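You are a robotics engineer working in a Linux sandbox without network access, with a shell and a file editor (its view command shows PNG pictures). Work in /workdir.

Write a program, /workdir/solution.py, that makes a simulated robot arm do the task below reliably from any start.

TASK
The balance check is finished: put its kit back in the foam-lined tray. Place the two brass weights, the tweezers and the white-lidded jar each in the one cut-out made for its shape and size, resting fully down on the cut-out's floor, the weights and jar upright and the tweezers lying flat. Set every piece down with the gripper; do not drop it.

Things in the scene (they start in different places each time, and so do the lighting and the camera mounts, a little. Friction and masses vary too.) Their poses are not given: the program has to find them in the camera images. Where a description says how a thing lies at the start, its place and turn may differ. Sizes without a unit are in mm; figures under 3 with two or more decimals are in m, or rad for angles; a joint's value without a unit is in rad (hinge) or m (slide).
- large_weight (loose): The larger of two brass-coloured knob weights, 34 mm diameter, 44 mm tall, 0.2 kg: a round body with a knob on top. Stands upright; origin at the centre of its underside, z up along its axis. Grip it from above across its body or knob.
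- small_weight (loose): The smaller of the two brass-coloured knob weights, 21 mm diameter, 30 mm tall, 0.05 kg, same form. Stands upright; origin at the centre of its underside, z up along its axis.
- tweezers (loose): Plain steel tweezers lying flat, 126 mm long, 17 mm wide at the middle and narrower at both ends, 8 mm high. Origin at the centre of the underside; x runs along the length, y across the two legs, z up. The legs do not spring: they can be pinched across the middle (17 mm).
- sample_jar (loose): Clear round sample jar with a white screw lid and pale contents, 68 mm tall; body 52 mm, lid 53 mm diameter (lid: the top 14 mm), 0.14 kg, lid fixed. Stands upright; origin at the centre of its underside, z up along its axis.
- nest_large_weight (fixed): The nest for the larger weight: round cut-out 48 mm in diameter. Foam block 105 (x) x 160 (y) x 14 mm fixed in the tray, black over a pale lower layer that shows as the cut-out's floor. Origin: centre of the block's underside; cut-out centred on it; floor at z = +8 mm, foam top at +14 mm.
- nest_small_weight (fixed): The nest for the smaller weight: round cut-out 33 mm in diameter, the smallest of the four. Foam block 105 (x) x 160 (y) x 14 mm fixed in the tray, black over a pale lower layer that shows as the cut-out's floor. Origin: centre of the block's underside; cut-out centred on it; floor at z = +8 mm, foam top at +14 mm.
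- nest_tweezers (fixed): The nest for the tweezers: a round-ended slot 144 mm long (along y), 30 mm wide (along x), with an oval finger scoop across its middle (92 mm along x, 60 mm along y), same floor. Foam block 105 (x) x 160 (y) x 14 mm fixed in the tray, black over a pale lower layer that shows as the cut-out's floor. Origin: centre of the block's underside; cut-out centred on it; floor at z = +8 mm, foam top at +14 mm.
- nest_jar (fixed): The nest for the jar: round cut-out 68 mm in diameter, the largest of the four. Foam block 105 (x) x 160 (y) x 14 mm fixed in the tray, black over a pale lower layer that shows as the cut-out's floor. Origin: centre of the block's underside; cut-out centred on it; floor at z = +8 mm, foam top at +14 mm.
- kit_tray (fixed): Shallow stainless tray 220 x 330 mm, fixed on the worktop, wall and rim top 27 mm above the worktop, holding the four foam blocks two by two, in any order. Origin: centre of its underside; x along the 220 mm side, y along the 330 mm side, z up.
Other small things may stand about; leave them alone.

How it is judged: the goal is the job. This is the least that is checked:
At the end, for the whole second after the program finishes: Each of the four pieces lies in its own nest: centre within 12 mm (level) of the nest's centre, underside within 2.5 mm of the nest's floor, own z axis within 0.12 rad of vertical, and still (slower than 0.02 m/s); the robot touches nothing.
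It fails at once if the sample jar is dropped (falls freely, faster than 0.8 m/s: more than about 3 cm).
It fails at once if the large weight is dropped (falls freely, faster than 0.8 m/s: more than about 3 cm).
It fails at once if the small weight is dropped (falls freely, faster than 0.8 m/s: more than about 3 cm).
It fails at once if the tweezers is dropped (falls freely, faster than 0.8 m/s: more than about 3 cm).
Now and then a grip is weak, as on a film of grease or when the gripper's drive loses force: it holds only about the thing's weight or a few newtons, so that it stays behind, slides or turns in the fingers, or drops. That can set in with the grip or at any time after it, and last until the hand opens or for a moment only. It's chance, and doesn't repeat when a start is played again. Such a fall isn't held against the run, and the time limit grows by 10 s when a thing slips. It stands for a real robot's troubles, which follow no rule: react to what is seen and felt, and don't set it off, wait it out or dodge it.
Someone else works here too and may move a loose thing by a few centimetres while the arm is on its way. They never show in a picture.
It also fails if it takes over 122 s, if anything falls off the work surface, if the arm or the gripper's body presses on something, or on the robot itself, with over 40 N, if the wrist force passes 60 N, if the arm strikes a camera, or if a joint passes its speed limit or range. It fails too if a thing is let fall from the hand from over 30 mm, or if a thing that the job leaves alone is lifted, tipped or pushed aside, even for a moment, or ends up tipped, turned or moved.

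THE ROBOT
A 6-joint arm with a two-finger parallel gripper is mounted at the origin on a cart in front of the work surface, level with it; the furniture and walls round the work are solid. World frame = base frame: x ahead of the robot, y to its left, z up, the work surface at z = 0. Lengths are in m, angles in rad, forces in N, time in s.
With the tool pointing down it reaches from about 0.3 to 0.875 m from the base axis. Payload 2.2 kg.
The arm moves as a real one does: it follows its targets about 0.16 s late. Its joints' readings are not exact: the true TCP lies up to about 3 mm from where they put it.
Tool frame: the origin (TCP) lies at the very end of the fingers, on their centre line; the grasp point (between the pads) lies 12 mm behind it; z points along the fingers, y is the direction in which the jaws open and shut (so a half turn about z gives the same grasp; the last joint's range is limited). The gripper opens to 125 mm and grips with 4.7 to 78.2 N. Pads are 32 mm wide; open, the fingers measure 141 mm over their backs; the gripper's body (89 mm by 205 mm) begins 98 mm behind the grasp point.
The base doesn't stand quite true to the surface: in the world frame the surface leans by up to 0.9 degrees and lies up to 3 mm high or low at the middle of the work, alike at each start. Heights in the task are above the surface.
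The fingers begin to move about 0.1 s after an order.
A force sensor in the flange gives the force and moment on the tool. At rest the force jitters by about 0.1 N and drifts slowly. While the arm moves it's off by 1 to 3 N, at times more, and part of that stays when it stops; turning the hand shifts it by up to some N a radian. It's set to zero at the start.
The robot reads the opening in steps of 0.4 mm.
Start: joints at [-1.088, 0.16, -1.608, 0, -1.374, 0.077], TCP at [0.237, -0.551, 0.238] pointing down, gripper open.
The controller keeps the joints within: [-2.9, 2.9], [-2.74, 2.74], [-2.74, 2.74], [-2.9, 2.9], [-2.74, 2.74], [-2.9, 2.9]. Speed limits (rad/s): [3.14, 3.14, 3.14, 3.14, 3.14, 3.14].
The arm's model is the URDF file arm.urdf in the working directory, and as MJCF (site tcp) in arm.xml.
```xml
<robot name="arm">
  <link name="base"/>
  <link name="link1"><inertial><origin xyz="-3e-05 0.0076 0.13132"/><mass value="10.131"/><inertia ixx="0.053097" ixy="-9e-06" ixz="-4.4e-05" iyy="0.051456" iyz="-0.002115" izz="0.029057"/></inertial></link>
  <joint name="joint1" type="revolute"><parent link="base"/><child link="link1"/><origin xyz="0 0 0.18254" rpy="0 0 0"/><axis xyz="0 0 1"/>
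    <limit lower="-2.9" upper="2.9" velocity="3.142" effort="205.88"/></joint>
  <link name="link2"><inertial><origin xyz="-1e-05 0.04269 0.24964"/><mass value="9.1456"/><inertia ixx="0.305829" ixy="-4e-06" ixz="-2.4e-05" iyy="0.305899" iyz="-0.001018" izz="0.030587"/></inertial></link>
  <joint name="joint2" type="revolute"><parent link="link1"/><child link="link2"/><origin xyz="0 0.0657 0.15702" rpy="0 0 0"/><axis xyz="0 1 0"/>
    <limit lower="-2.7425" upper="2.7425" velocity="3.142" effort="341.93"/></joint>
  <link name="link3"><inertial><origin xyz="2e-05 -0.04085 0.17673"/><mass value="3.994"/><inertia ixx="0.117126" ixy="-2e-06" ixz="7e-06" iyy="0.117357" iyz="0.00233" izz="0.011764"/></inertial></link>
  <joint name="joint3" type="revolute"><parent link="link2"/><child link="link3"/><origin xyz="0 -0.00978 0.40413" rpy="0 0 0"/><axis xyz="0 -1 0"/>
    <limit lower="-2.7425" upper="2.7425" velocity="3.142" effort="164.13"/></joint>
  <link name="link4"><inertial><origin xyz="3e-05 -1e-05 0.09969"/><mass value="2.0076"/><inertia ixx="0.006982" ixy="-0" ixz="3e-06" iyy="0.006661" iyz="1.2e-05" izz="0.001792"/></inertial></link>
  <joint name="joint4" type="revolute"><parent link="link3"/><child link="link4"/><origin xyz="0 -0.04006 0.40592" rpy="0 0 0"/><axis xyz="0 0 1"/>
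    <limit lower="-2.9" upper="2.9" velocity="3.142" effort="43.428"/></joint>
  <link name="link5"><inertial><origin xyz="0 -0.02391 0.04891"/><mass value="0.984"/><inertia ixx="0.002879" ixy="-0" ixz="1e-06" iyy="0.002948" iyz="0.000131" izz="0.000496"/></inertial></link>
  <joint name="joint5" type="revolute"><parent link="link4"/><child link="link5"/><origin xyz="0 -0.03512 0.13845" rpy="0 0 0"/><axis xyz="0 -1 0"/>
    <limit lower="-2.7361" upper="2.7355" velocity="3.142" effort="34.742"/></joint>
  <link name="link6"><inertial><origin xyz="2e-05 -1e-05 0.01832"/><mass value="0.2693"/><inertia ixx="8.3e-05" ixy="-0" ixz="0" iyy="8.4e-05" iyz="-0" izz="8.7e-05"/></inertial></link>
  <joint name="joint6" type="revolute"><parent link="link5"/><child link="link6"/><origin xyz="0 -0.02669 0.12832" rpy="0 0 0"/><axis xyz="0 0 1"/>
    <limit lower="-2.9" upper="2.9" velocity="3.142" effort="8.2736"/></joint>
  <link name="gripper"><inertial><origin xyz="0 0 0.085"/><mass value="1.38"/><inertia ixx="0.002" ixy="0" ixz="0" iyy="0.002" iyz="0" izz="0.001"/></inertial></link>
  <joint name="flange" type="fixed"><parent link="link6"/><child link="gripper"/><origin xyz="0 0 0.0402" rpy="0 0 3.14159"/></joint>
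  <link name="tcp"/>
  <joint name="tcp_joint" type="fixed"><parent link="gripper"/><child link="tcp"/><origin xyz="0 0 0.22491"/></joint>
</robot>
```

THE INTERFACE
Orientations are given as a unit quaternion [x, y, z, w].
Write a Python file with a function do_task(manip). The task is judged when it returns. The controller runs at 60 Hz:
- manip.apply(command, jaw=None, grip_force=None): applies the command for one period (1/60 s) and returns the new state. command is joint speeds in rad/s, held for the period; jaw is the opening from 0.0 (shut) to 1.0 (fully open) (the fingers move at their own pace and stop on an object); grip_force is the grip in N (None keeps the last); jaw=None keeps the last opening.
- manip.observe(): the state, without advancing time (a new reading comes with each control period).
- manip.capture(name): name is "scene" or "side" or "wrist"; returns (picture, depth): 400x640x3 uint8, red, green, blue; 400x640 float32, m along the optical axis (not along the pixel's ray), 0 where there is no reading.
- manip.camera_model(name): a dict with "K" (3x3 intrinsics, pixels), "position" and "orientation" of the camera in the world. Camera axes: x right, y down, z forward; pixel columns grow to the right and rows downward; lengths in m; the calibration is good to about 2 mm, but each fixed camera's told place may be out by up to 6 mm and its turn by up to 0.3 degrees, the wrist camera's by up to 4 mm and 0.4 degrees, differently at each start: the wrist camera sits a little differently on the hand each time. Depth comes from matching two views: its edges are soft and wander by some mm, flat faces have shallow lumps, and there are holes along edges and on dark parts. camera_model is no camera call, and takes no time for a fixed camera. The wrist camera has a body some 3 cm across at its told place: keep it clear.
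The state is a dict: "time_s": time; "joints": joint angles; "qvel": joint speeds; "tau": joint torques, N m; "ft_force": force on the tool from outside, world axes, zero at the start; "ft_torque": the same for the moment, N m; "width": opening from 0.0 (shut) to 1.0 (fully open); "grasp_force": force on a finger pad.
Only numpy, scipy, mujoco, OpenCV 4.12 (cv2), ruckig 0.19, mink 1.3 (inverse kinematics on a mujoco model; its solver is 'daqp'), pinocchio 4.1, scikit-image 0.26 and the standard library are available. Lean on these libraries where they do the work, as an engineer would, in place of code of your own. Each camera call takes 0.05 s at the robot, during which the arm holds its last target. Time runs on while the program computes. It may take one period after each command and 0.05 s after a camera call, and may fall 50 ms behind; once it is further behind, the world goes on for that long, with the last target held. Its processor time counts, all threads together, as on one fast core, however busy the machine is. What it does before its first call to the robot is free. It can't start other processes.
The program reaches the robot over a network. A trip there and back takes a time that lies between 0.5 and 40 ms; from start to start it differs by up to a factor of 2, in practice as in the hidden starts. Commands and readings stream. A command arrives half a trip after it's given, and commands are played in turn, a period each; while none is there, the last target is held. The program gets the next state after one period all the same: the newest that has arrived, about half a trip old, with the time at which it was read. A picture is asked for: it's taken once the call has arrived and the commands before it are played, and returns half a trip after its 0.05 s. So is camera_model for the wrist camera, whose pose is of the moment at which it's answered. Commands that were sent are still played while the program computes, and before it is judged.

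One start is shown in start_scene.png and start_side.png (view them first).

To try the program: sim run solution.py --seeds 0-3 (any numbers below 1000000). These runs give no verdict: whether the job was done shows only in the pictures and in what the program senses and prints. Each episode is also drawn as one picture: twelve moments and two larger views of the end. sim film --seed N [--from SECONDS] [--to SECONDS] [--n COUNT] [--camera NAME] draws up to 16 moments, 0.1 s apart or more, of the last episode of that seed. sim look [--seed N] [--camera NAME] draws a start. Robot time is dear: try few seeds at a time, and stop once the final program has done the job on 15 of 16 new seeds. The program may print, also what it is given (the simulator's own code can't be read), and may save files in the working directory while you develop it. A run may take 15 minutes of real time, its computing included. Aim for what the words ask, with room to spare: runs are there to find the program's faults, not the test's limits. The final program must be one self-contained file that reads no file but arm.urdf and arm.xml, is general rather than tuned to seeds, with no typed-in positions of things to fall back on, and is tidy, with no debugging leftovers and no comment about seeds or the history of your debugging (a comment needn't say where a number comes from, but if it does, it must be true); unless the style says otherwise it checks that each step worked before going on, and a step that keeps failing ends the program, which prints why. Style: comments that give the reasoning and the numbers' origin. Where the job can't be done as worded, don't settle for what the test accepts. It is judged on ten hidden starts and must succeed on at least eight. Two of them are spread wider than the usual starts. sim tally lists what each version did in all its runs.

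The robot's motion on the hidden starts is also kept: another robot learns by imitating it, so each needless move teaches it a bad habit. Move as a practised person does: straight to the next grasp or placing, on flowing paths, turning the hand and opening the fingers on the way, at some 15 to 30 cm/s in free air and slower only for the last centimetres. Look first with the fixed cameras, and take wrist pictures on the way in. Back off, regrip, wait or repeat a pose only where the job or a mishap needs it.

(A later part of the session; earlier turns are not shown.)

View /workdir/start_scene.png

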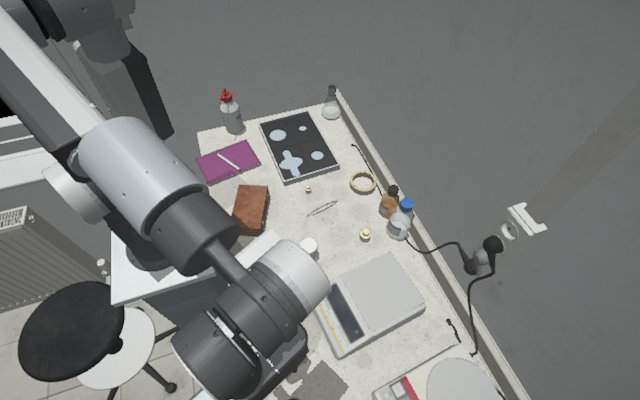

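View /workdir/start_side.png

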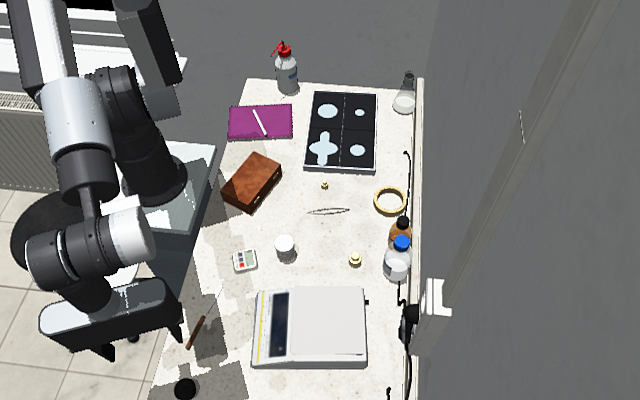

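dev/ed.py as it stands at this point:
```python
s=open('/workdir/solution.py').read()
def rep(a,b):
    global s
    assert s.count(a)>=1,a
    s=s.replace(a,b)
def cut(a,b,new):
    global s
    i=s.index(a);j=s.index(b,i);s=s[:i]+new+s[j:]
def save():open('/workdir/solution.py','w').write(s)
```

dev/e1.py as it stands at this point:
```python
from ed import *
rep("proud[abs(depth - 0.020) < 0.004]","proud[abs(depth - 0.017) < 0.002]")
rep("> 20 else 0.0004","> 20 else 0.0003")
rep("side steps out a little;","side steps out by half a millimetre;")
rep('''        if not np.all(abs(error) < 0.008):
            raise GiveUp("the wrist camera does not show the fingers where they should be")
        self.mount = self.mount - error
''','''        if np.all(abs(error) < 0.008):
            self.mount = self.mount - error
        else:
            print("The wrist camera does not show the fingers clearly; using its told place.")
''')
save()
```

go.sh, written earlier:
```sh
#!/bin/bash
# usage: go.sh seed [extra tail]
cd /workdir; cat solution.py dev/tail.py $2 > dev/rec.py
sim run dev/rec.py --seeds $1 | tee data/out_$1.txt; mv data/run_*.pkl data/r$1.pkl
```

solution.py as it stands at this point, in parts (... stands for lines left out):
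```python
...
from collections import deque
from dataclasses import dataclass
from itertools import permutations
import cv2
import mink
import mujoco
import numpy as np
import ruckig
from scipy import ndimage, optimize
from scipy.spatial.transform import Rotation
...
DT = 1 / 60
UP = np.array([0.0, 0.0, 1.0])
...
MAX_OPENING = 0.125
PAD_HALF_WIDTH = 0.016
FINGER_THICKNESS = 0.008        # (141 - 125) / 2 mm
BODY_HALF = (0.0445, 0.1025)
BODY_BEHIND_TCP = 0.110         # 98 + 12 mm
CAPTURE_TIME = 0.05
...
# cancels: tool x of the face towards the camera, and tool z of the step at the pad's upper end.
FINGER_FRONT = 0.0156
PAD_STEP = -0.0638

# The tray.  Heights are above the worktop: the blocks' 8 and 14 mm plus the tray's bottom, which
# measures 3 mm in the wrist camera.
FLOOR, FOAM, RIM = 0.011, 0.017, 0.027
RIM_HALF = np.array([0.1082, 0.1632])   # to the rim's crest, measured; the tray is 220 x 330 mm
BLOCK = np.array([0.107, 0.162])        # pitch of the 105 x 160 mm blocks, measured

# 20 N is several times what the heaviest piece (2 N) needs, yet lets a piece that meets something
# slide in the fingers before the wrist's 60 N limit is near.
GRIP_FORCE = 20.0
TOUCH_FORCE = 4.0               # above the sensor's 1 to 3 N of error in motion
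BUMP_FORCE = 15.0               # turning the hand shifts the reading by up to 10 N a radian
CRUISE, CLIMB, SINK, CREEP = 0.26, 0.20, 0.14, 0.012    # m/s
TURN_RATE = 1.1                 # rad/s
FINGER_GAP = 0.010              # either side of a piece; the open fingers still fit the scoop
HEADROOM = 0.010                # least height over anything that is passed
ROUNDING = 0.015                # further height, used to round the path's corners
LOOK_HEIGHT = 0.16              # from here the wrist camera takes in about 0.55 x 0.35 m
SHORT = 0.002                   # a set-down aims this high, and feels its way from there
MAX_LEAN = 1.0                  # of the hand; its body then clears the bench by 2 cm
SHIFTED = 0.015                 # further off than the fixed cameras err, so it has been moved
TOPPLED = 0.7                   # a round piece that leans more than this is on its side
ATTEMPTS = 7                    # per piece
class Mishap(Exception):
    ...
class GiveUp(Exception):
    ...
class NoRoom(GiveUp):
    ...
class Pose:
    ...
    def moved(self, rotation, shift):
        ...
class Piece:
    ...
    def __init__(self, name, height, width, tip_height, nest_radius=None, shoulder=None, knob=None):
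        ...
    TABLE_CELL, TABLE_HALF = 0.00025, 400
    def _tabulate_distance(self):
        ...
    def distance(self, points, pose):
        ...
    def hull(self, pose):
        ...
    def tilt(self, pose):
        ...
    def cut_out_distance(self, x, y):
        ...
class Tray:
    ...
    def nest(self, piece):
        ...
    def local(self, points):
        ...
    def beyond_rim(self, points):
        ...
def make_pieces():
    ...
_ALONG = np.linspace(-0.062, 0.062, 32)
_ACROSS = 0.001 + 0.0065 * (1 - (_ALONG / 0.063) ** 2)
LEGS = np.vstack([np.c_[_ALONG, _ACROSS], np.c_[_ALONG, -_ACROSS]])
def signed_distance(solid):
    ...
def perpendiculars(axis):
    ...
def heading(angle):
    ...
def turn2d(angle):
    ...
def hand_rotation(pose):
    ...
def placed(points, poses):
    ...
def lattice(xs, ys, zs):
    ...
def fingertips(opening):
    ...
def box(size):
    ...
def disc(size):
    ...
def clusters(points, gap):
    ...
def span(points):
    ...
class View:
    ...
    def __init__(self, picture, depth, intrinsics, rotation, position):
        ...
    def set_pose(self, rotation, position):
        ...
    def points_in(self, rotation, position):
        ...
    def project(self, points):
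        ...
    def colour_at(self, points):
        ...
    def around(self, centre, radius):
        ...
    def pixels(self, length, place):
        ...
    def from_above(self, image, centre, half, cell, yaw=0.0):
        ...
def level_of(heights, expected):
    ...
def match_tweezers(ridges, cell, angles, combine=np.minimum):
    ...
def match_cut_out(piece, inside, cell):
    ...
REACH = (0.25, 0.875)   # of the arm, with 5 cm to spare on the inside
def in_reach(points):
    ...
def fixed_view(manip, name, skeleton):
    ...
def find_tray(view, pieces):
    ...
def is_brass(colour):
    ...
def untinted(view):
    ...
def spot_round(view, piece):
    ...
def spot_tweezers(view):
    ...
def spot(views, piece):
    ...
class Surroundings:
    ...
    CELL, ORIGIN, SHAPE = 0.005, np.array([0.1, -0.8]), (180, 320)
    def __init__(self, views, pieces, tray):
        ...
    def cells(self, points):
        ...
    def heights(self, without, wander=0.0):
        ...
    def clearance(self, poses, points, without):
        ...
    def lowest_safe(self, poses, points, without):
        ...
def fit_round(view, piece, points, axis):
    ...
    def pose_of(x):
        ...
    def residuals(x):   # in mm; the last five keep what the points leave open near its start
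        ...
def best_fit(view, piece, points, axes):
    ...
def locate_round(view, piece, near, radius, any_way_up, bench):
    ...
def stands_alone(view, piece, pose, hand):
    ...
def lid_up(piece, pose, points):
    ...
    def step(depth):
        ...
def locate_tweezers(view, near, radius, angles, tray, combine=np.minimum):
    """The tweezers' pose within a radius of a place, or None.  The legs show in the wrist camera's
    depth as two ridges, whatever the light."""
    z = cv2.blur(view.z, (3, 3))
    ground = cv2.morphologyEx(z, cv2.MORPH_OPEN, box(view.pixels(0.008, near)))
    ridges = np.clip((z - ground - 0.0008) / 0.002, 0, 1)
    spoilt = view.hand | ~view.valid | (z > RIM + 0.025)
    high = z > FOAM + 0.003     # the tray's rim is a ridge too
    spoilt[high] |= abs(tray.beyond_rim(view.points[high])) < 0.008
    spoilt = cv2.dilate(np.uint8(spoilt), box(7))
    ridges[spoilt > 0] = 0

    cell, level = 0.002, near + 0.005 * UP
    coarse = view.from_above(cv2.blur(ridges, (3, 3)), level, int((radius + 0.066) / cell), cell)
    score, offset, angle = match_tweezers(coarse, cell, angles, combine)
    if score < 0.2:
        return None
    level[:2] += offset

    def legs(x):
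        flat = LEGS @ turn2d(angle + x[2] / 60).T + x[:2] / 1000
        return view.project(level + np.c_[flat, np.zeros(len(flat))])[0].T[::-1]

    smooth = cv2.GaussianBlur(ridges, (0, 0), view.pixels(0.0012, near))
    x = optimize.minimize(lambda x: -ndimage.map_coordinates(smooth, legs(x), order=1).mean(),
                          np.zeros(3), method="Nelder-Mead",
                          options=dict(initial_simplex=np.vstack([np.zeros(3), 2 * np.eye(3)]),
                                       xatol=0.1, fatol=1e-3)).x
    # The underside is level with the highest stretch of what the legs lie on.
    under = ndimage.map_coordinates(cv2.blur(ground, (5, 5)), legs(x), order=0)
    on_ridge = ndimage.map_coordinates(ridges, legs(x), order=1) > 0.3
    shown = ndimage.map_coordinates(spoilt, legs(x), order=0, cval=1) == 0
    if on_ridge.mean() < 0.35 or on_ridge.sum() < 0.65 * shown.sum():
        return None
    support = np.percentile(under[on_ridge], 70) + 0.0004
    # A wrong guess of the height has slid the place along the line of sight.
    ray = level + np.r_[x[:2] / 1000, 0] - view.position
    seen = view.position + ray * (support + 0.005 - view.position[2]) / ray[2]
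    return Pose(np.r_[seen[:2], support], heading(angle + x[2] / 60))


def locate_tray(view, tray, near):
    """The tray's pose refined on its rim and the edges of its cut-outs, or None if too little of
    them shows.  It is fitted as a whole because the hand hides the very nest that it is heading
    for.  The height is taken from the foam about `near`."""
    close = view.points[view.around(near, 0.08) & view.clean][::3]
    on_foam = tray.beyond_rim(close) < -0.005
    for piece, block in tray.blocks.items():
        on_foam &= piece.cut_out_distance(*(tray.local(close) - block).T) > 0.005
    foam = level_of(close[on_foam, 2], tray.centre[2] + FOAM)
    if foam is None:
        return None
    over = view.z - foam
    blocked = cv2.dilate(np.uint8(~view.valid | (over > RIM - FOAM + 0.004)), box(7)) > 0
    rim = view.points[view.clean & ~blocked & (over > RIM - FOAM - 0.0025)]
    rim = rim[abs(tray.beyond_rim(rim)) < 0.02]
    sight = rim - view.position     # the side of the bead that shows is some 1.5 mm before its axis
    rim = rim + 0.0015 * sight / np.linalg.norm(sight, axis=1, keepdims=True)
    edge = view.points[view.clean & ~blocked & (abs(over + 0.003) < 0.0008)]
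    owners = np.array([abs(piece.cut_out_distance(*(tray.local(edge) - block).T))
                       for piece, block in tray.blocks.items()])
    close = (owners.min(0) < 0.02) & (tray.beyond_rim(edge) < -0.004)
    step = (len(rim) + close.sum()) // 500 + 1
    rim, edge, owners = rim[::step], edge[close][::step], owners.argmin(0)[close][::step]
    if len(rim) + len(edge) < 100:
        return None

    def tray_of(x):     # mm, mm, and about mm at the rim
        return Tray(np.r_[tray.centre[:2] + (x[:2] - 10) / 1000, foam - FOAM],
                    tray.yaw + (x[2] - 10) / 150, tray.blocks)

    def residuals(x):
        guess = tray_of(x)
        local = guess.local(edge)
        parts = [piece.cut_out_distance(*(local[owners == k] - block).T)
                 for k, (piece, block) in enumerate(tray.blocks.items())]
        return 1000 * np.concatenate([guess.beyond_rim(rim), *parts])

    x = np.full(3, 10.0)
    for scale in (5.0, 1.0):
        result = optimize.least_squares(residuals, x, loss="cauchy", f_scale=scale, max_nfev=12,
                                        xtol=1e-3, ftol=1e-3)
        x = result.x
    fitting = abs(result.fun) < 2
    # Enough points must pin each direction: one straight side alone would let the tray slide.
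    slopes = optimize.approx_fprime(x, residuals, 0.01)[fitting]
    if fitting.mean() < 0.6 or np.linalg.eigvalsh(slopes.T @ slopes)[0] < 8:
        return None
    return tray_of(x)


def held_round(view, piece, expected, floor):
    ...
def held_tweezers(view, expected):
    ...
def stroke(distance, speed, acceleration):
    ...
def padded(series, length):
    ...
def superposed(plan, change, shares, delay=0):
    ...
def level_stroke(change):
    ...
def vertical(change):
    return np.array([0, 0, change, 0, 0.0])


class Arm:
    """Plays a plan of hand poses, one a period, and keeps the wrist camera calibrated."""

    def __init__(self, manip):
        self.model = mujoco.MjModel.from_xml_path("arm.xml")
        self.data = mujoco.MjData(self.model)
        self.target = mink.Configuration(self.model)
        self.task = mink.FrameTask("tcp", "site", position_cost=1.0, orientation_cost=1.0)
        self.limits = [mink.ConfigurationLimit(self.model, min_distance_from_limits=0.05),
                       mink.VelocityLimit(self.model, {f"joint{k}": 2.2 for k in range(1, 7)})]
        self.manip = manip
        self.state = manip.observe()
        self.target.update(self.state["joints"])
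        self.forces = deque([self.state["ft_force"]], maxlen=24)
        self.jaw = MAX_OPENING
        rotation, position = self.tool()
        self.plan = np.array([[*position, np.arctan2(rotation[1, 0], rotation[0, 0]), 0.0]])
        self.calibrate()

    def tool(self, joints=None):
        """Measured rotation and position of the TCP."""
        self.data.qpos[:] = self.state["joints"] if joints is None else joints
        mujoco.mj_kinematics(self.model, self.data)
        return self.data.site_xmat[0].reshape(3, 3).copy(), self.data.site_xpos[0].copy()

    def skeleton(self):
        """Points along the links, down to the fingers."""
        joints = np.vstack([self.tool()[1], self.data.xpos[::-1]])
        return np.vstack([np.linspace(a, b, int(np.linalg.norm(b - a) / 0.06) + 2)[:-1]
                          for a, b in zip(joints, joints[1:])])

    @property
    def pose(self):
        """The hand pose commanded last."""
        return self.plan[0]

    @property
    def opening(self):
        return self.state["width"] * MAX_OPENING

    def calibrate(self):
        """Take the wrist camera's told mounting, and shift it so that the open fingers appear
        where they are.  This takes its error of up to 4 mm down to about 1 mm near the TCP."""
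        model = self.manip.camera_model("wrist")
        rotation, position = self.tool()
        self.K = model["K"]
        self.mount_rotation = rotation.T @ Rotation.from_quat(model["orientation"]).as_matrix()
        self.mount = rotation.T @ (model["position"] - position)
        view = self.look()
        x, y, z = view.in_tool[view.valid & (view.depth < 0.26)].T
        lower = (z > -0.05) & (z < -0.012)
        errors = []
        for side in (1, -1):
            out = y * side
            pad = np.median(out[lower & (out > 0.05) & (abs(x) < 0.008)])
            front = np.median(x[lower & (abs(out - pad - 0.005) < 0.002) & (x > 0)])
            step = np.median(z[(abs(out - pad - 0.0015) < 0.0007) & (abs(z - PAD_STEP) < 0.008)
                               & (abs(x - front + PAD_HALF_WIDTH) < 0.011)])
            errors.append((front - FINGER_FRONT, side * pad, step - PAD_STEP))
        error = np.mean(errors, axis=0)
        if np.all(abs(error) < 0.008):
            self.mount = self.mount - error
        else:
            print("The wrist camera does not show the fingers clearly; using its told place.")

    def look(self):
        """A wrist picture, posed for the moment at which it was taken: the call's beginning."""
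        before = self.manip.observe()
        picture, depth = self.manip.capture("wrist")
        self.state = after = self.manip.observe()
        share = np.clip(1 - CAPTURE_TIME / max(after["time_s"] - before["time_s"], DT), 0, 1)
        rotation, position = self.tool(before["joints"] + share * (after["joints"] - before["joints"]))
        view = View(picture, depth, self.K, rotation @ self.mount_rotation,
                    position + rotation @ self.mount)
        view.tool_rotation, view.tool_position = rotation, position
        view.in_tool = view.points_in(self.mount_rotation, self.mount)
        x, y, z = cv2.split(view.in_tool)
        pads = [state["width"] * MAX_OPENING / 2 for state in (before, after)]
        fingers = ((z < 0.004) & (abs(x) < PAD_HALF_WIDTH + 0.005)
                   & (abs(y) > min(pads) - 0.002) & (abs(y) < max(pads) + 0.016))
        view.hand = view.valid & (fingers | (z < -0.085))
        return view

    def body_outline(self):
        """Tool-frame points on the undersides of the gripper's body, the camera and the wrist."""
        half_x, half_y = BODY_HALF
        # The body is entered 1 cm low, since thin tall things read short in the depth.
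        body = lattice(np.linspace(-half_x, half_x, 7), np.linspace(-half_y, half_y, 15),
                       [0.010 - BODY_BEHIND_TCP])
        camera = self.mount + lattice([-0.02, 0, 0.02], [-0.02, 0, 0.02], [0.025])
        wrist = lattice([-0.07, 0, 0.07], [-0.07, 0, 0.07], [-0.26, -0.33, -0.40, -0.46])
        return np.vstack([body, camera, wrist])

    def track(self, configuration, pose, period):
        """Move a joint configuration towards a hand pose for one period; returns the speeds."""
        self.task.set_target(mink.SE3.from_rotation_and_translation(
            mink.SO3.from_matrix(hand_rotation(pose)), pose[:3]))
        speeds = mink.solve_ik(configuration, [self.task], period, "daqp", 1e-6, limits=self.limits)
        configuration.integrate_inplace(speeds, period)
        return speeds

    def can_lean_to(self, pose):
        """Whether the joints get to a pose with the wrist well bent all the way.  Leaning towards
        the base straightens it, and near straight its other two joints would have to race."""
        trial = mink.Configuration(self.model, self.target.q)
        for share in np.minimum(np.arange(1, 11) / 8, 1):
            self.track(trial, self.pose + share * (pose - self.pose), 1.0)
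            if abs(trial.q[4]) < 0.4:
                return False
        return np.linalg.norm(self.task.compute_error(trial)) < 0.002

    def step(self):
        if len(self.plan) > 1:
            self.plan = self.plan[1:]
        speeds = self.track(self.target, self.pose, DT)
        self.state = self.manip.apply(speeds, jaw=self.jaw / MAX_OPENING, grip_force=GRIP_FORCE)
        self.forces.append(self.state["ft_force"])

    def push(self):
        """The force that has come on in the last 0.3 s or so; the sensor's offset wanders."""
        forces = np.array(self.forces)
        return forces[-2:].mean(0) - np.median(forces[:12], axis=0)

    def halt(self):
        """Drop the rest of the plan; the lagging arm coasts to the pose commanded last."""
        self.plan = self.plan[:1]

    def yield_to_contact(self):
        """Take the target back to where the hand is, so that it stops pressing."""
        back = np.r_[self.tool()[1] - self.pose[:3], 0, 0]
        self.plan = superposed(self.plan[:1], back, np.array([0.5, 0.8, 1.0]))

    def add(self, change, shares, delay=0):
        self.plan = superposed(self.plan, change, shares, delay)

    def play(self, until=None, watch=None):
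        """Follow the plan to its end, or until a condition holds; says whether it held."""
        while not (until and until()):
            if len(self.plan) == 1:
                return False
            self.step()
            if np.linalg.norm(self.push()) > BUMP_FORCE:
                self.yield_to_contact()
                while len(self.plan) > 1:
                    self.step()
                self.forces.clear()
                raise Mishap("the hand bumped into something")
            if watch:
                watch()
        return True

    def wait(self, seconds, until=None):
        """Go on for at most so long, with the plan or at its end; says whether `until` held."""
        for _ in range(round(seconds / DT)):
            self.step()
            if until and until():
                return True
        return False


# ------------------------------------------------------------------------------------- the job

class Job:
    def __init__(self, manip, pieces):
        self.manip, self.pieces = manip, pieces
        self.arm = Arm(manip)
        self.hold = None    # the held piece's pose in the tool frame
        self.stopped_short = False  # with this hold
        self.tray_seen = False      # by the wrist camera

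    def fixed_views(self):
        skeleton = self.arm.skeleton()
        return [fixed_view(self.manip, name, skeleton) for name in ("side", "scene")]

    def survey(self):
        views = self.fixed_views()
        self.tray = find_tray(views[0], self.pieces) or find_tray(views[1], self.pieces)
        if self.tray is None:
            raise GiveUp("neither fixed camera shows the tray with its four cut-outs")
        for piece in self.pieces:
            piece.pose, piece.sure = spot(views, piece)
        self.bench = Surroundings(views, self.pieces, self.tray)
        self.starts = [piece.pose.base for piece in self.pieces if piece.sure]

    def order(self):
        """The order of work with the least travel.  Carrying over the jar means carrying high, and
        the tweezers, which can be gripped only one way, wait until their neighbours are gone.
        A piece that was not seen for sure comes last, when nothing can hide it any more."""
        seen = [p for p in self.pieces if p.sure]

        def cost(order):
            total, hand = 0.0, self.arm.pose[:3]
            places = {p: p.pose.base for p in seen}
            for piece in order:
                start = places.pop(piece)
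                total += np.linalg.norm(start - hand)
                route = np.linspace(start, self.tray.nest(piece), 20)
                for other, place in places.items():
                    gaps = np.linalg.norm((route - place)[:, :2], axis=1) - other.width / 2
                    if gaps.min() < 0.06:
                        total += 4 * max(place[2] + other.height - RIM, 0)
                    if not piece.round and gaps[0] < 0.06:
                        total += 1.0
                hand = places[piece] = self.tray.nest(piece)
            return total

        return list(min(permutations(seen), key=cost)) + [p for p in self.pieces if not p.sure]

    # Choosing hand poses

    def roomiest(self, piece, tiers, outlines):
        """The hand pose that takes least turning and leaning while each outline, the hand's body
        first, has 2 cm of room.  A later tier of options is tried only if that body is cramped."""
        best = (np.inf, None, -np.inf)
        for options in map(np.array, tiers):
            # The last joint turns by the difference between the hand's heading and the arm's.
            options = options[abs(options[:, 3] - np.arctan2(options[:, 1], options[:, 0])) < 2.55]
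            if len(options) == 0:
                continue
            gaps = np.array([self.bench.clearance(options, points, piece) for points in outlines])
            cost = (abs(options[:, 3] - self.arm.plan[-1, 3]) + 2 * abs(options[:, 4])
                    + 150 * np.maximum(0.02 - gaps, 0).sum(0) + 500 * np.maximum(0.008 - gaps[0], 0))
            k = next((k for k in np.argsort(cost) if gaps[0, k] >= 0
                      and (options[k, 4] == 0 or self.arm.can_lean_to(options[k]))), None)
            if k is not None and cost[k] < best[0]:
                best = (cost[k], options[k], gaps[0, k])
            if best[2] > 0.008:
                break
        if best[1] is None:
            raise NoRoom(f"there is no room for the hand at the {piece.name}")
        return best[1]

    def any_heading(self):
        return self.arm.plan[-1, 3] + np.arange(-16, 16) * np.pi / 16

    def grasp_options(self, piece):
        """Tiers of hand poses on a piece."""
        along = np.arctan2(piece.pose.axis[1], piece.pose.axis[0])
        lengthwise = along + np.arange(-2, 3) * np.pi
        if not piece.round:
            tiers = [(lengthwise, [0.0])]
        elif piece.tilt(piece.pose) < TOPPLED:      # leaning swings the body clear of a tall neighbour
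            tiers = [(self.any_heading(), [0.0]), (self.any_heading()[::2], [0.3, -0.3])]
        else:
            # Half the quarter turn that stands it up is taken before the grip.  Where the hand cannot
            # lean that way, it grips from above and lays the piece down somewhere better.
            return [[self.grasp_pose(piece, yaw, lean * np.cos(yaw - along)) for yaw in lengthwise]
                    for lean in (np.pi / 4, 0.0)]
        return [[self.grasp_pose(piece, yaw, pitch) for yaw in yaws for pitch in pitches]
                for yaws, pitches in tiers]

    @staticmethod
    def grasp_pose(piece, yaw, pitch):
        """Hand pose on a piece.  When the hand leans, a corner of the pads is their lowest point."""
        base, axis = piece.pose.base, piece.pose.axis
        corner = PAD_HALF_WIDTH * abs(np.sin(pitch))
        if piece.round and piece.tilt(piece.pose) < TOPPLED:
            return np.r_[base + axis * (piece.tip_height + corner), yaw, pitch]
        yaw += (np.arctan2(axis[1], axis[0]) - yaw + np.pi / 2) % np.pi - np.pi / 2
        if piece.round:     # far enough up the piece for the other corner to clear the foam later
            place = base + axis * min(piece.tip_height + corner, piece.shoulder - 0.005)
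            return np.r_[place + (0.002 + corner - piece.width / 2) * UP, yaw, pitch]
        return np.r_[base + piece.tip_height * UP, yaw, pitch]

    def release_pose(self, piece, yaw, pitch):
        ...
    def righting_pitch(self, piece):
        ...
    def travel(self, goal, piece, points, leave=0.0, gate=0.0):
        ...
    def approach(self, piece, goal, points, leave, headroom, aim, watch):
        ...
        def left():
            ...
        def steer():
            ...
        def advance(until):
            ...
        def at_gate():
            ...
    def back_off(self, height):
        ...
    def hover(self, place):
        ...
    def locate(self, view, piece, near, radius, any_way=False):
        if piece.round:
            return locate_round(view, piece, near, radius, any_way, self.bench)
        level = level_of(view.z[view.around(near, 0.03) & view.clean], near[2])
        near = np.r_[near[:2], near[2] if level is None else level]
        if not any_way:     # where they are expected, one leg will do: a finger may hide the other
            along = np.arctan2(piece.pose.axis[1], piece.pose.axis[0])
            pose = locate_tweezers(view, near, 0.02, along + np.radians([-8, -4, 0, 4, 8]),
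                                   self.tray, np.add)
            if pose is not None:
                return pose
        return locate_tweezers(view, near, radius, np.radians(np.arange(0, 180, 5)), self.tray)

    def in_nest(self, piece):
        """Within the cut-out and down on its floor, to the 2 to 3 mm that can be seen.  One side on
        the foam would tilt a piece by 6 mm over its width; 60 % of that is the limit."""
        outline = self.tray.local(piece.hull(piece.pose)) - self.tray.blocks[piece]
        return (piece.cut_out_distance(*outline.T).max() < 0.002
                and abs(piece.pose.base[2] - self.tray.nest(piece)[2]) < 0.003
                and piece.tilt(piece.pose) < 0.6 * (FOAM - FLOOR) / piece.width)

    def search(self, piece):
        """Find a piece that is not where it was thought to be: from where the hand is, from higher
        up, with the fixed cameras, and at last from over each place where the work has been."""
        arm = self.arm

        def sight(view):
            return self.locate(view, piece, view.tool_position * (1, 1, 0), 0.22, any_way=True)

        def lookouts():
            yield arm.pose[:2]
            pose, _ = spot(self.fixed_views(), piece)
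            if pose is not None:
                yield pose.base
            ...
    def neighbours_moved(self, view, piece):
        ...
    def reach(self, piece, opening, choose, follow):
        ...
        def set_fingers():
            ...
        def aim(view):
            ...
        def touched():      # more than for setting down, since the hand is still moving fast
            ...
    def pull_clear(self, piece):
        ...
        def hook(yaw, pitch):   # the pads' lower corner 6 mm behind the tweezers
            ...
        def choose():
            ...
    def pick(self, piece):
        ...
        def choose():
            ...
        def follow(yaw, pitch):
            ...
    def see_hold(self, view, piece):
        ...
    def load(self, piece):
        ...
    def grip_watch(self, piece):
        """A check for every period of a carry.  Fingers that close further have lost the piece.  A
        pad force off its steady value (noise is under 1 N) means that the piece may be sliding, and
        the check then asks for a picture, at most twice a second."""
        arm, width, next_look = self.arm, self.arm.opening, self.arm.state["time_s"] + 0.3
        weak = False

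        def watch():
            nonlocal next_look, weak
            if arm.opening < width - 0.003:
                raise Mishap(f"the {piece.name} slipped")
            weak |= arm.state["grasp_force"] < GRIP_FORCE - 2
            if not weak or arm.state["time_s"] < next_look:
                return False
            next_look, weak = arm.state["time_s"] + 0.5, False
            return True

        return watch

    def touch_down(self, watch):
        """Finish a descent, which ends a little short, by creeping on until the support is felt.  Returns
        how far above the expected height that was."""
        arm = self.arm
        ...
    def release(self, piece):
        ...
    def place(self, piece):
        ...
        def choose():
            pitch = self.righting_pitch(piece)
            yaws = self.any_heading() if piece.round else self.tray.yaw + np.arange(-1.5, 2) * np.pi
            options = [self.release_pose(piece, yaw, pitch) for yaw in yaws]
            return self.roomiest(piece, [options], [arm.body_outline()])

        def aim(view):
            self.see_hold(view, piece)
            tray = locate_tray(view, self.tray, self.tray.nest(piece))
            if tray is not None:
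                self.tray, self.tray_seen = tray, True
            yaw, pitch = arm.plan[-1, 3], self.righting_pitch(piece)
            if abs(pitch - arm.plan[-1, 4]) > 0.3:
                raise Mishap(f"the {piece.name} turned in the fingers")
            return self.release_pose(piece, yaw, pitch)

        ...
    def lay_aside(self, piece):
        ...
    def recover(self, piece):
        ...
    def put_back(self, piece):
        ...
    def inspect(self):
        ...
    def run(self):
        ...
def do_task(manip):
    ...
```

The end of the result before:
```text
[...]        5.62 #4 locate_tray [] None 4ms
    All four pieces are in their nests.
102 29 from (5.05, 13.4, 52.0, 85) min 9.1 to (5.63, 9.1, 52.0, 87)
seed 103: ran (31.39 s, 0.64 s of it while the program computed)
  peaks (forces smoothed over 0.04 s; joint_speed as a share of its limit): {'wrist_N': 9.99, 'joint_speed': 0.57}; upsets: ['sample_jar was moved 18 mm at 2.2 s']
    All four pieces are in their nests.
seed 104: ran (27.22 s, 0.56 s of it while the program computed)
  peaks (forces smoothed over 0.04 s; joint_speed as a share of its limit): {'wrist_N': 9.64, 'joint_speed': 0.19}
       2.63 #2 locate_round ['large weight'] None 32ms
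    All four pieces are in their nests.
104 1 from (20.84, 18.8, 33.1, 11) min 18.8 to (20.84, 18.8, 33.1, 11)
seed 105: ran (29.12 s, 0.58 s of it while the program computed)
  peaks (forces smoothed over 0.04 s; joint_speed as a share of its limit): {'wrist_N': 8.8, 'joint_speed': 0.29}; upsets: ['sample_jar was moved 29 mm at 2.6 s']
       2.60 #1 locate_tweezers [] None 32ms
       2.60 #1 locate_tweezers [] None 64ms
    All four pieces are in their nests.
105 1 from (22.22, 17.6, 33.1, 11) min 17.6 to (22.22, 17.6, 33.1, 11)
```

```bash
cd /workdir; cat > dev/e1.py <<'E'
from ed import *
rep("def roomiest(self, piece, tiers, outlines):","def roomiest(self, piece, tiers, outlines, least=0.0):")
rep('''is tried only if that body is cramped."""''','''is tried only if that body is cramped,
        and none is taken that leaves it less than `least`."""''')
rep("if gaps[0, k] >= 0\n","if gaps[0, k] >= least\n")
rep('''            return self.roomiest(piece, [options], [arm.body_outline()])
''','''            # The slot leaves no choice, so there the map gets the benefit of its error: laying two
            # cameras' views over each other makes things look larger than they are.
            return self.roomiest(piece, [options], [arm.body_outline()], 0.0 if piece.round else -0.008)
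''')
cut("        arm, width, next_look =","        return watch",'''        arm, width, start = self.arm, self.arm.opening, self.arm.state["time_s"]
        next_look, weak = start + 0.3, False

        def watch():
            nonlocal next_look, weak
            if arm.opening < width - 0.003:
                raise Mishap(f"the {piece.name} slipped")
            now = arm.state["time_s"]
            weak |= arm.state["grasp_force"] < GRIP_FORCE - 2 and now > start + 0.15    # it rings first
            if not weak or now < next_look:
                return False
            next_look, weak = now + 0.5, False
            return True

''')
save()
E
(cd dev; python e1.py)
cat > dev/rim.py <<'E'

def _leave(self,piece,local,dyaw):
    arm=self.arm;T=self.tray
    if piece.pose is None:self.search(piece)
    self.pick(piece);load=self.load(piece)
    pose=np.r_[T.centre[:2]+turn2d(T.yaw)@np.array(local),0,T.yaw-np.pi/2+dyaw,0];pose[2]=(.029 if not piece.round else .019)-placed(load,pose[None])[0,:,2].min()
    self.travel(pose,piece,load,0.06,pose[2]+.015);arm.play(lambda:len(arm.plan)<24);self.touch_down(None);self.release(piece);arm.wait(.3)
    self.back_off(.035);piece.pose=None;print('LEFT',piece.name,local)
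def _run(self):
    self.survey();Lg,Sm,Jar,Tw=self.pieces;B=self.tray.blocks
    for loc,dy in (((0.0,-.148),.2),((0.0,-.19),-.3)):
        _leave(self,Tw,loc,dy)
        try:self.put_back(Tw)
        except GiveUp as e:print('GIVEUP',e);break
    _leave(self,Sm,B[Lg]+(.021,0),0);self.put_back(Sm)
    _leave(self,Lg,B[Lg]+(0,.014),0);self.put_back(Lg)
    print(self.inspect())
Job.run=_run
E
dev/go.sh 12 dev/rim.py | grep -v -E "locate_tray|held_"
```

```text
seed 12: ran (39.01 s, 1.18 s of it while the program computed)
  peaks (forces smoothed over 0.04 s; joint_speed as a share of its limit): {'wrist_N': 27.51, 'joint_speed': 0.37}
  printed:
    Traceback (most recent call last):
      File "/workdir/dev/rec.py", line 1625, in do_task
        try:_do(_Rec(manip))
            ~~~^^^^^^^^^^^^^
      File "/workdir/dev/rec.py", line 1573, in do_task
        Job(manip, pieces).run()
        ~~~~~~~~~~~~~~~~~~~~~~^^
      File "/workdir/dev/rec.py", line 1645, in _run
        print(self.inspect())
              ~~~~~~~~~~~~^^
      File "/workdir/dev/rec.py", line 1551, in inspect
        pose = self.locate(view, piece, self.tray.nest(piece), 0.05)
      File "/workdir/dev/rec.py", line 1222, in locate
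        along = np.arctan2(piece.pose.axis[1], piece.pose.axis[0])
                           ^^^^^^^^^^^^^^^
    AttributeError: 'NoneType' object has no attribute 'axis'
    0.07 PICK tweezers [438.5  30.    0. ] ax [-1.    0.07  0.  ] nest [572.1 157.7  11. ]
       3.08 #1 locate_tweezers [] [446.3  32.9  -0.5] ax [-1.    0.06  0.  ] 27ms
       3.48 #2 locate_tweezers [] [445.8  32.8  -0.6] ax [-1.    0.06  0.  ] 29ms
       4.17 held [-1.3  0.   2.5] ax [-1.  0. -0.] w 16.7 pose [ 0.4458  0.0328  0.0009 -0.0553  0.    ]
       7.13 contact tcp [511.6  97.2  25.3] cmd 22.5 end 21.7 push [-0.9  0.1  4.2]
    LEFT tweezers (0.0, -0.148)
       8.57 #3 locate_tweezers [] [512.8  99.3  15.8] ax [-0.07  1.    0.  ] 164ms
    8.57 PICK tweezers [512.8  99.3  15.8] ax [-0.07  1.    0.  ] nest [572.1 157.7  11. ]
       9.07 #4 locate_tweezers [] [512.5 100.   15.7] ax [-0.07  1.    0.  ] 26ms
       9.46 contact tcp [512.3  98.8  22.8] cmd 17.3 end 17.2 push [-1.4  1.6 15.6]
    10.0 s: the fingers met something on the way to the tweezers
       10.12 #5 locate_tweezers [] [512.5  98.   15.8] ax [-0.08  1.    0.  ] 148ms
    10.12 PICK tweezers [512.5  98.   15.8] ax [-0.08  1.    0.  ] nest [572.1 157.7  11. ]
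       10.27 #6 locate_tweezers [] [512.5 100.2  15.9] ax [-0.07  1.    0.  ] 36ms
       10.82 contact tcp [514.1  98.9  23. ] cmd 17.4 end 17.4 push [-0.9  0.9 18.5]
    11.4 s: the fingers met something on the way to the tweezers
       11.47 #7 locate_tweezers [] [512.3 101.3  15.7] ax [-0.08  1.    0.  ] 148ms
    11.47 PICK tweezers [512.3 101.3  15.7] ax [-0.08  1.    0.  ] nest [572.1 157.7  11. ]
       11.63 #8 locate_tweezers [] [512.4  99.1  15.8] ax [-0.07  1.    0.  ] 28ms
       12.17 contact tcp [513.1  97.7  23. ] cmd 17.4 end 17.3 push [-0.1  1.2 14.5]
    12.8 s: the fingers met something on the way to the tweezers
       12.83 #9 locate_tweezers [] [512.7 102.4  15.8] ax [-0.08  1.    0.  ] 160ms
    12.83 PICK tweezers [512.7 102.4  15.8] ax [-0.08  1.    0.  ] nest [572.1 157.7  11. ]
       13.10 #10 locate_tweezers [] [512.5  99.3  15.8] ax [-0.07  1.    0.  ] 28ms
       13.53 contact tcp [513.6  98.6  23. ] cmd 17.3 end 17.3 push [-0.6 -0.1  8.5]
    14.1 s: the fingers met something on the way to the tweezers
       14.20 #11 locate_tweezers [] [512.6  97.9  15.7] ax [-0.07  1.    0.  ] 160ms
    14.20 PICK tweezers [512.6  97.9  15.7] ax [-0.07  1.    0.  ] nest [572.1 157.7  11. ]
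       14.37 #12 locate_tweezers [] [512.7  99.5  15.8] ax [-0.06  1.    0.  ] 24ms
       14.90 contact tcp [513.4  98.1  23. ] cmd 17.4 end 17.3 push [-0.7  1.3 13.4]
    15.5 s: the fingers met something on the way to the tweezers
       15.57 #13 locate_tweezers [] [512.4  99.7  15.8] ax [-0.07  1.    0.  ] 160ms
    15.57 PICK tweezers [512.4  99.7  15.8] ax [-0.07  1.    0.  ] nest [572.1 157.7  11. ]
       15.72 #14 locate_tweezers [] [512.6  99.2  15.9] ax [-0.07  1.    0.  ] 28ms
       16.26 contact tcp [513.4  97.7  23. ] cmd 17.4 end 17.4 push [ 0.2  1.3 14.8]
    16.8 s: the fingers met something on the way to the tweezers
       16.93 #15 locate_tweezers [] [512.8  99.3  15.7] ax [-0.07  1.    0.  ] 152ms
    16.93 PICK tweezers [512.8  99.3  15.7] ax [-0.07  1.    0.  ] nest [572.1 157.7  11. ]
       17.08 #16 locate_tweezers [] [512.1  99.9  15.8] ax [-0.07  1.    0.  ] 28ms
       17.62 contact tcp [512.8  98.6  22.9] cmd 17.3 end 17.3 push [ 0.1  1.2 12.7]
    18.2 s: the fingers met something on the way to the tweezers
    GIVEUP the tweezers is not in its nest after 7 attempts
    18.22 PICK small weight [ 405.5 -246.5    0. ] ax [0. 0. 1.] nest [485.9 331.7  11. ]
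       19.75 #17 locate_round ['small weight'] [ 4.118e+02 -2.411e+02 -4.000e-01] ax [-0.05 -0.04  1.  ] 28ms
       20.15 #18 locate_round ['small weight'] [ 4.112e+02 -2.430e+02 -1.000e-01] ax [-0.04  0.02  1.  ] 25ms
       20.87 held [-0.9  0.  10. ] ax [-0.02  0.   -1.  ] w 19.6 pose [ 0.4108 -0.2429  0.0089 -1.4979  0.    ]
       24.00 contact tcp [488.2 167.9  24.8] cmd 21.8 end 19.2 push [-0.9  0.3  5. ]
    LEFT small weight [-0.0325 -0.081 ]
       25.43 #19 locate_round ['small weight'] [491.4 171.3  13.4] ax [-0.44  0.11  0.89] 32ms
    25.43 PICK small weight [491.4 171.3  13.4] ax [-0.44  0.11  0.89] nest [485.9 331.7  11. ]
       25.68 #20 locate_round ['small weight'] [491.5 170.9  13.3] ax [-0.43  0.14  0.89] 24ms
       26.43 held [0.2 0.  8.9] ax [-0.09  0.   -1.  ] w 24.6 pose [ 0.4876  0.1721  0.0213 -1.6942  0.    ]
          hold [-0.3 -5.4 10.3] ax [-0.04  0.37 -0.93]
          hold [-0.2 -5.2 10.3] ax [-0.06  0.36 -0.93]
          hold [-0.1 -5.2 10.4] ax [-0.07  0.35 -0.93]
          hold [-0.4 -5.6 10.3] ax [-0.06  0.37 -0.93]
          hold [ 0.  -4.4 10.6] ax [-0.05  0.34 -0.94]
       28.43 contact tcp [488.5 336.2  22. ] cmd 19.1 end 11.5 push [-0.9 -0.8  4.5]
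       28.81 #26 locate_round ['small weight'] [497.  335.2   8.9] ax [-0.01 -0.    1.  ] 20ms
    28.81 PICK large weight [588.5 -68.2   0. ] ax [0. 0. 1.] nest [471.6 176.4   8.9]
       30.74 #27 locate_round ['large weight'] [ 5.951e+02 -6.010e+01 -2.000e-01] ax [-0.02  0.01  1.  ] 32ms
       30.74 #27 locate_round ['jar'] [510.5 -85.   -0.8] ax [-0.01  0.01  1.  ] 31ms
       31.28 #28 locate_round ['large weight'] [ 5.959e+02 -5.950e+01  5.000e-01] ax [-0.05  0.    1.  ] 36ms
       31.28 #28 locate_round ['jar'] [ 5.094e+02 -8.480e+01 -1.000e-01] ax [-0.01  0.01  1.  ] 44ms
       32.08 held [-0.7  0.  11. ] ax [ 0.01  0.   -1.  ] w 33.1 pose [ 0.5954 -0.0594  0.0105 -1.6942  0.    ]
       34.67 contact tcp [474.5 189.4  27. ] cmd 24.1 end 20.1 push [-0.2 -0.9  4.8]
    LEFT large weight [-0.0535 -0.067 ]
       36.10 #29 locate_round ['large weight'] [473.5 180.3   9.2] ax [-0.01 -0.    1.  ] 30ms
       37.57 #30 locate_round ['large weight'] [475.2 179.6   8.7] ax [-0.02  0.02  1.  ] 28ms
       37.57 #30 locate_round ['small weight'] [499.7 335.7   8.3] ax [-0.04 -0.04  1.  ] 28ms
       37.57 #30 locate_round ['jar'] None 12ms
    Traceback (most recent call last):
      File "/workdir/dev/rec.py", line 1625, in do_task
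        try:_do(_Rec(manip))
            ~~~^^^^^^^^^^^^^
      File "/workdir/dev/rec.py", line 1573, in do_task
        Job(manip, pieces).run()
        ~~~~~~~~~~~~~~~~~~~~~~^^
      File "/workdir/dev/rec.py", line 1645, in _run
        print(self.inspect())
              ~~~~~~~~~~~~^^
      File "/workdir/dev/rec.py", line 1551, in inspect
        pose = self.locate(view, piece, self.tray.nest(piece), 0.05)
      File "/workdir/dev/rec.py", line 1222, in locate
        along = np.arctan2(piece.pose.axis[1], piece.pose.axis[0])
                           ^^^^^^^^^^^^^^^
    AttributeError: 'NoneType' object has no attribute 'axis'
seed 12 drawn, picture: /workdir/pics/film_55_12.png
1 run
```

```bash
cd /workdir; cat > dev/e1.py <<'E'
from ed import *
cut("    # A wrong guess of the height","def locate_tray",'''    centre, along, slope = level + np.r_[x[:2] / 1000, 0], heading(angle + x[2] / 60), 0.0
    # After a fall they may lie across the tray's rim, with the longer part's tip down.
    stations = LEGS[:len(LEGS) // 2, 0]
    inside = tray.beyond_rim(centre + stations[:, None] * along) < 0
    if inside[0] != inside[-1] and tray.beyond_rim(centre) < 0.05:
        crossing = stations[np.argmax(inside != inside[0])]
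        tip = -np.copysign(stations[-1], crossing)
        low = tray.centre[2] + FOAM * inside[0 if tip < 0 else -1]
        slope = (tray.centre[2] + RIM_BEARING - low) / (crossing - tip)
        support = low - slope * tip
    # A wrong guess of the height has slid the place along the line of sight.
    ray = centre - view.position
    seen = view.position + ray * (support + 0.005 - view.position[2]) / ray[2]
    return Pose(np.r_[seen[:2], support], (along + slope * UP) / np.hypot(1, slope))


''')
rep(" and tray.beyond_rim(centre) < 0.05:",":")
rep("RIM_HALF = ","RIM_BEARING = 0.024                     # height at which things were felt to rest on the rim\nRIM_HALF = ")
rep("    @staticmethod\n    def grasp_pose(piece,","    def grasp_pose(self, piece,")
rep('''        return np.r_[base + piece.tip_height * UP, yaw, pitch]
''','''        # The tweezers are taken at their middle, or as near it as the tray's rim allows.
        shifts = np.array([0, 8, -8, 16, -16, 24, -24]) / 1000
        poses = np.array([np.r_[base + s * axis + piece.tip_height * UP, yaw, pitch] for s in shifts])
        tips = placed(fingertips(piece.width + 2 * FINGER_GAP), poses)
        return poses[np.argmax(np.minimum(abs(self.tray.beyond_rim(tips)).min(1), 0.007))]
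''')
rep('''            tiers = [(self.any_heading(), [0.0]), (self.any_heading()[::2], [0.3, -0.3])]
''','''            tiers = [(self.any_heading(), [0.0]), (self.any_heading()[::2], [0.3, -0.3])]
            if piece.tilt(piece.pose) > 0.2:        # on an edge: pads across the tilt would jam on it
                tiers.insert(0, (lengthwise, [0.0]))
''')
rep("        if not any_way:     # where they are expected, one leg will do: a finger may hide the other\n",
    "        if not any_way:\n            # Where they are expected, one leg will do: a finger may hide the other.\n")
rep('''        def sight(view):
''','''        def sight(view):
            self.see_tray(view, view.tool_position)
''')
rep('''            tray = locate_tray(view, self.tray, self.tray.nest(piece))
            if tray is not None:
                self.tray, self.tray_seen = tray, True
''','''            self.see_tray(view, self.tray.nest(piece))
''')
rep('''    def in_nest(self''','''    def see_tray(self, view, near):
        tray = locate_tray(view, self.tray, near)
        if tray is not None:
            self.tray, self.tray_seen = tray, True

    def in_nest(self''')
save()
E
(cd dev; python e1.py); sed -i 's/^    _leave(self,Lg.*$//; s/    print(self.inspect())//; s/(((0.0,-.148),.2),((0.0,-.19),-.3))/(((0.0,-.148),.2),((0.0,-.178),-.3),((0.02,-.2),.5))/' dev/rim.py; dev/go.sh 12 dev/rim.py | grep -v -E "locate_tray|held_"
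```

```text
seed 12: ran (47.57 s, 0.91 s of it while the program computed)
  peaks (forces smoothed over 0.04 s; joint_speed as a share of its limit): {'wrist_N': 15.79, 'joint_speed': 0.52}
  printed:
    0.07 PICK tweezers [438.5  30.    0. ] ax [-1.    0.07  0.  ] nest [572.1 157.7  11. ]
       3.08 #1 locate_tweezers [] [445.9  33.   -0.5] ax [-1.    0.06  0.  ] 32ms
       3.48 #2 locate_tweezers [] [446.   33.   -0.6] ax [-1.    0.05  0.  ] 32ms
       4.16 held [-1.4  0.   2.5] ax [-1.  0. -0.] w 16.7 pose [ 0.446   0.033   0.0009 -0.0533  0.    ]
       7.14 contact tcp [511.7  97.2  25.2] cmd 22.3 end 21.7 push [-1.1  0.2  4.6]
    LEFT tweezers (0.0, -0.148)
       8.57 #3 locate_tweezers [] [512.9  99.3  20.9] ax [-0.07  0.99 -0.09] 155ms
    8.57 PICK tweezers [512.9  99.3  20.9] ax [-0.07  0.99 -0.09] nest [578.5 161.4   9.4]
       9.15 #4 locate_tweezers [] [512.7  96.6  21.5] ax [-0.07  0.99 -0.1 ] 28ms
       9.82 held [23.7  0.   0. ] ax [-1.   0.   0.1] w 16.0 pose [ 0.511   0.1204  0.0206 -1.5     0.    ]
          hold [21.7 -0.   0. ] ax [-1.  -0.   0.1]
       11.20 contact tcp [582.1 183.   15.9] cmd 10.1 end 1.4 push [-1.5 -1.2  7. ]
    11.9 s: the tweezers stopped short of its nest's floor
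          hold [19.7 -0.   0. ] ax [-1.   0.   0.1]
          hold [19.7 -0.   0. ] ax [-1.   0.   0.1]
       13.18 contact tcp [580.4 180.7  14.9] cmd 10.3 end 1.5 push [-0.6 -0.4  6.3]
       14.29 #8 locate_tweezers [] [578.1 160.3   9.9] ax [0.12 0.99 0.  ] 32ms
    14.29 PICK tweezers [578.1 160.3   9.9] ax [0.12 0.99 0.  ] nest [578.1 162.3   9.4]
       14.91 #9 locate_tweezers [] [578.1 159.7   9.8] ax [0.12 0.99 0.  ] 30ms
       15.76 held [-0.5  0.   2. ] ax [-1.  0. -0.] w 16.7 pose [ 0.5781  0.1597  0.0113 -1.6894  0.    ]
       17.88 contact tcp [513.4  72.4  24.6] cmd 21.9 end 21.1 push [-1.5 -0.1  4.2]
    LEFT tweezers (0.0, -0.178)
       19.31 #10 locate_tweezers [] [509.2  42.6  12. ] ax [0.51 0.83 0.22] 160ms
    19.31 PICK tweezers [509.2  42.6  12. ] ax [0.51 0.83 0.22] nest [579.  160.8   9.3]
       19.92 #11 locate_tweezers [] [512.1  47.5  12. ] ax [0.51 0.83 0.22] 38ms
       20.62 held [-0.3  0.   2.2] ax [-0.98  0.   -0.22] w 16.7 pose [ 0.5121  0.0475  0.0135 -2.1197  0.    ]
          hold [1.7 0.  2.2] ax [-0.99  0.   -0.17]
          hold [1.7 0.  2.2] ax [-0.99 -0.   -0.17]
       22.45 contact tcp [580.5 163.6  13. ] cmd 9.0 end 3.2 push [-1.  -0.3  4.7]
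       22.82 #14 locate_tweezers [] [580.6 160.4  10. ] ax [0.13 0.99 0.  ] 28ms
    22.82 PICK tweezers [580.6 160.4  10. ] ax [0.13 0.99 0.  ] nest [578.7 162.3   9.3]
       23.48 #15 locate_tweezers [] [580.6 160.3   9.8] ax [0.13 0.99 0.  ] 29ms
       24.32 held [-0.3  0.   2. ] ax [-1.  0. -0.] w 16.7 pose [ 0.5806  0.1603  0.0113 -1.7029  0.    ]
       26.66 contact tcp [531.2  47.9  22.8] cmd 21.1 end 21.1 push [-0.6  0.1  3.5]
    LEFT tweezers (0.02, -0.2)
       28.09 #16 locate_tweezers [] [530.7  46.8  12.9] ax [-0.38  0.9   0.22] 159ms
    28.09 PICK tweezers [530.7  46.8  12.9] ax [-0.38  0.9   0.22] nest [578.3 161.3   9.6]
       28.56 #17 locate_tweezers [] [530.2  48.   12.4] ax [-0.38  0.9   0.22] 32ms
       29.27 held [-1.2  0.   2.3] ax [-0.98  0.   -0.22] w 17.1 pose [ 0.5302  0.048   0.0139 -1.1747  0.    ]
          hold [-1.2  0.   2.3] ax [-0.98 -0.   -0.22]
    29.7 s: the tweezers slipped
       30.11 #19 locate_tweezers [] [529.4  41.8  12.5] ax [-0.4   0.89  0.22] 136ms
    30.11 PICK tweezers [529.4  41.8  12.5] ax [-0.4   0.89  0.22] nest [578.1 161.4   9.7]
       30.56 #20 locate_tweezers [] [528.3  43.8  12. ] ax [-0.4   0.89  0.21] 24ms
       31.48 held [-0.9  0.   2.1] ax [-0.98  0.   -0.21] w 17.1 pose [ 0.5283  0.0438  0.0135 -1.1451  0.    ]
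          hold [-2.9 -0.   2.1] ax [-1.   -0.   -0.06]
          hold [-2.9 -0.   2.1] ax [-1.    0.   -0.06]
       33.30 contact tcp [579.1 158.8  12.8] cmd 9.4 end 3.6 push [-0.5  0.1  4.2]
       33.68 #23 locate_tweezers [] [579.9 159.4  10. ] ax [0.12 0.99 0.  ] 32ms
    33.68 PICK small weight [ 405.5 -246.5    0. ] ax [0. 0. 1.] nest [492.6 336.3   9.4]
       35.63 #24 locate_round ['small weight'] [ 4.112e+02 -2.423e+02 -2.000e-01] ax [-0.04 -0.02  1.  ] 15ms
       36.03 #25 locate_round ['small weight'] [ 4.103e+02 -2.436e+02 -1.000e-01] ax [-0.01  0.01  1.  ] 16ms
       36.75 held [-0.7  0.   9.9] ax [-0.01  0.   -1.  ] w 19.6 pose [ 0.4102 -0.2435  0.0089 -1.6987  0.    ]
       39.90 contact tcp [494.3 172.4  24.9] cmd 21.8 end 19.0 push [-1.  -0.3  5.6]
    LEFT small weight [-0.0325 -0.081 ]
       41.33 #26 locate_round ['small weight'] [491.2 174.4  12.9] ax [-0.41  0.01  0.91] 20ms
    41.33 PICK small weight [491.2 174.4  12.9] ax [-0.41  0.01  0.91] nest [492.3 336.2   9.3]
       43.25 #27 locate_round ['small weight'] [489.5 173.   12.7] ax [-0.39  0.08  0.92] 24ms
       44.00 held [2.3 0.  9.2] ax [-0.39  0.   -0.92] w 19.2 pose [ 0.486   0.1736  0.0209 -0.0325  0.    ]
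          hold [2.1 0.3 9.3] ax [-0.38 -0.04 -0.93]
          hold [ 1.9 -0.2  9.2] ax [-0.38 -0.02 -0.92]
       45.77 contact tcp [492.8 333.1  21.1] cmd 17.8 end 10.0 push [-0.8 -1.7  4.5]
       46.16 #30 locate_round ['small weight'] [491.8 333.6   8.7] ax [0.02 0.02 1.  ] 24ms
    All four pieces are in their nests.
seed 12 drawn, picture: /workdir/pics/film_56_12.png
1 run
```

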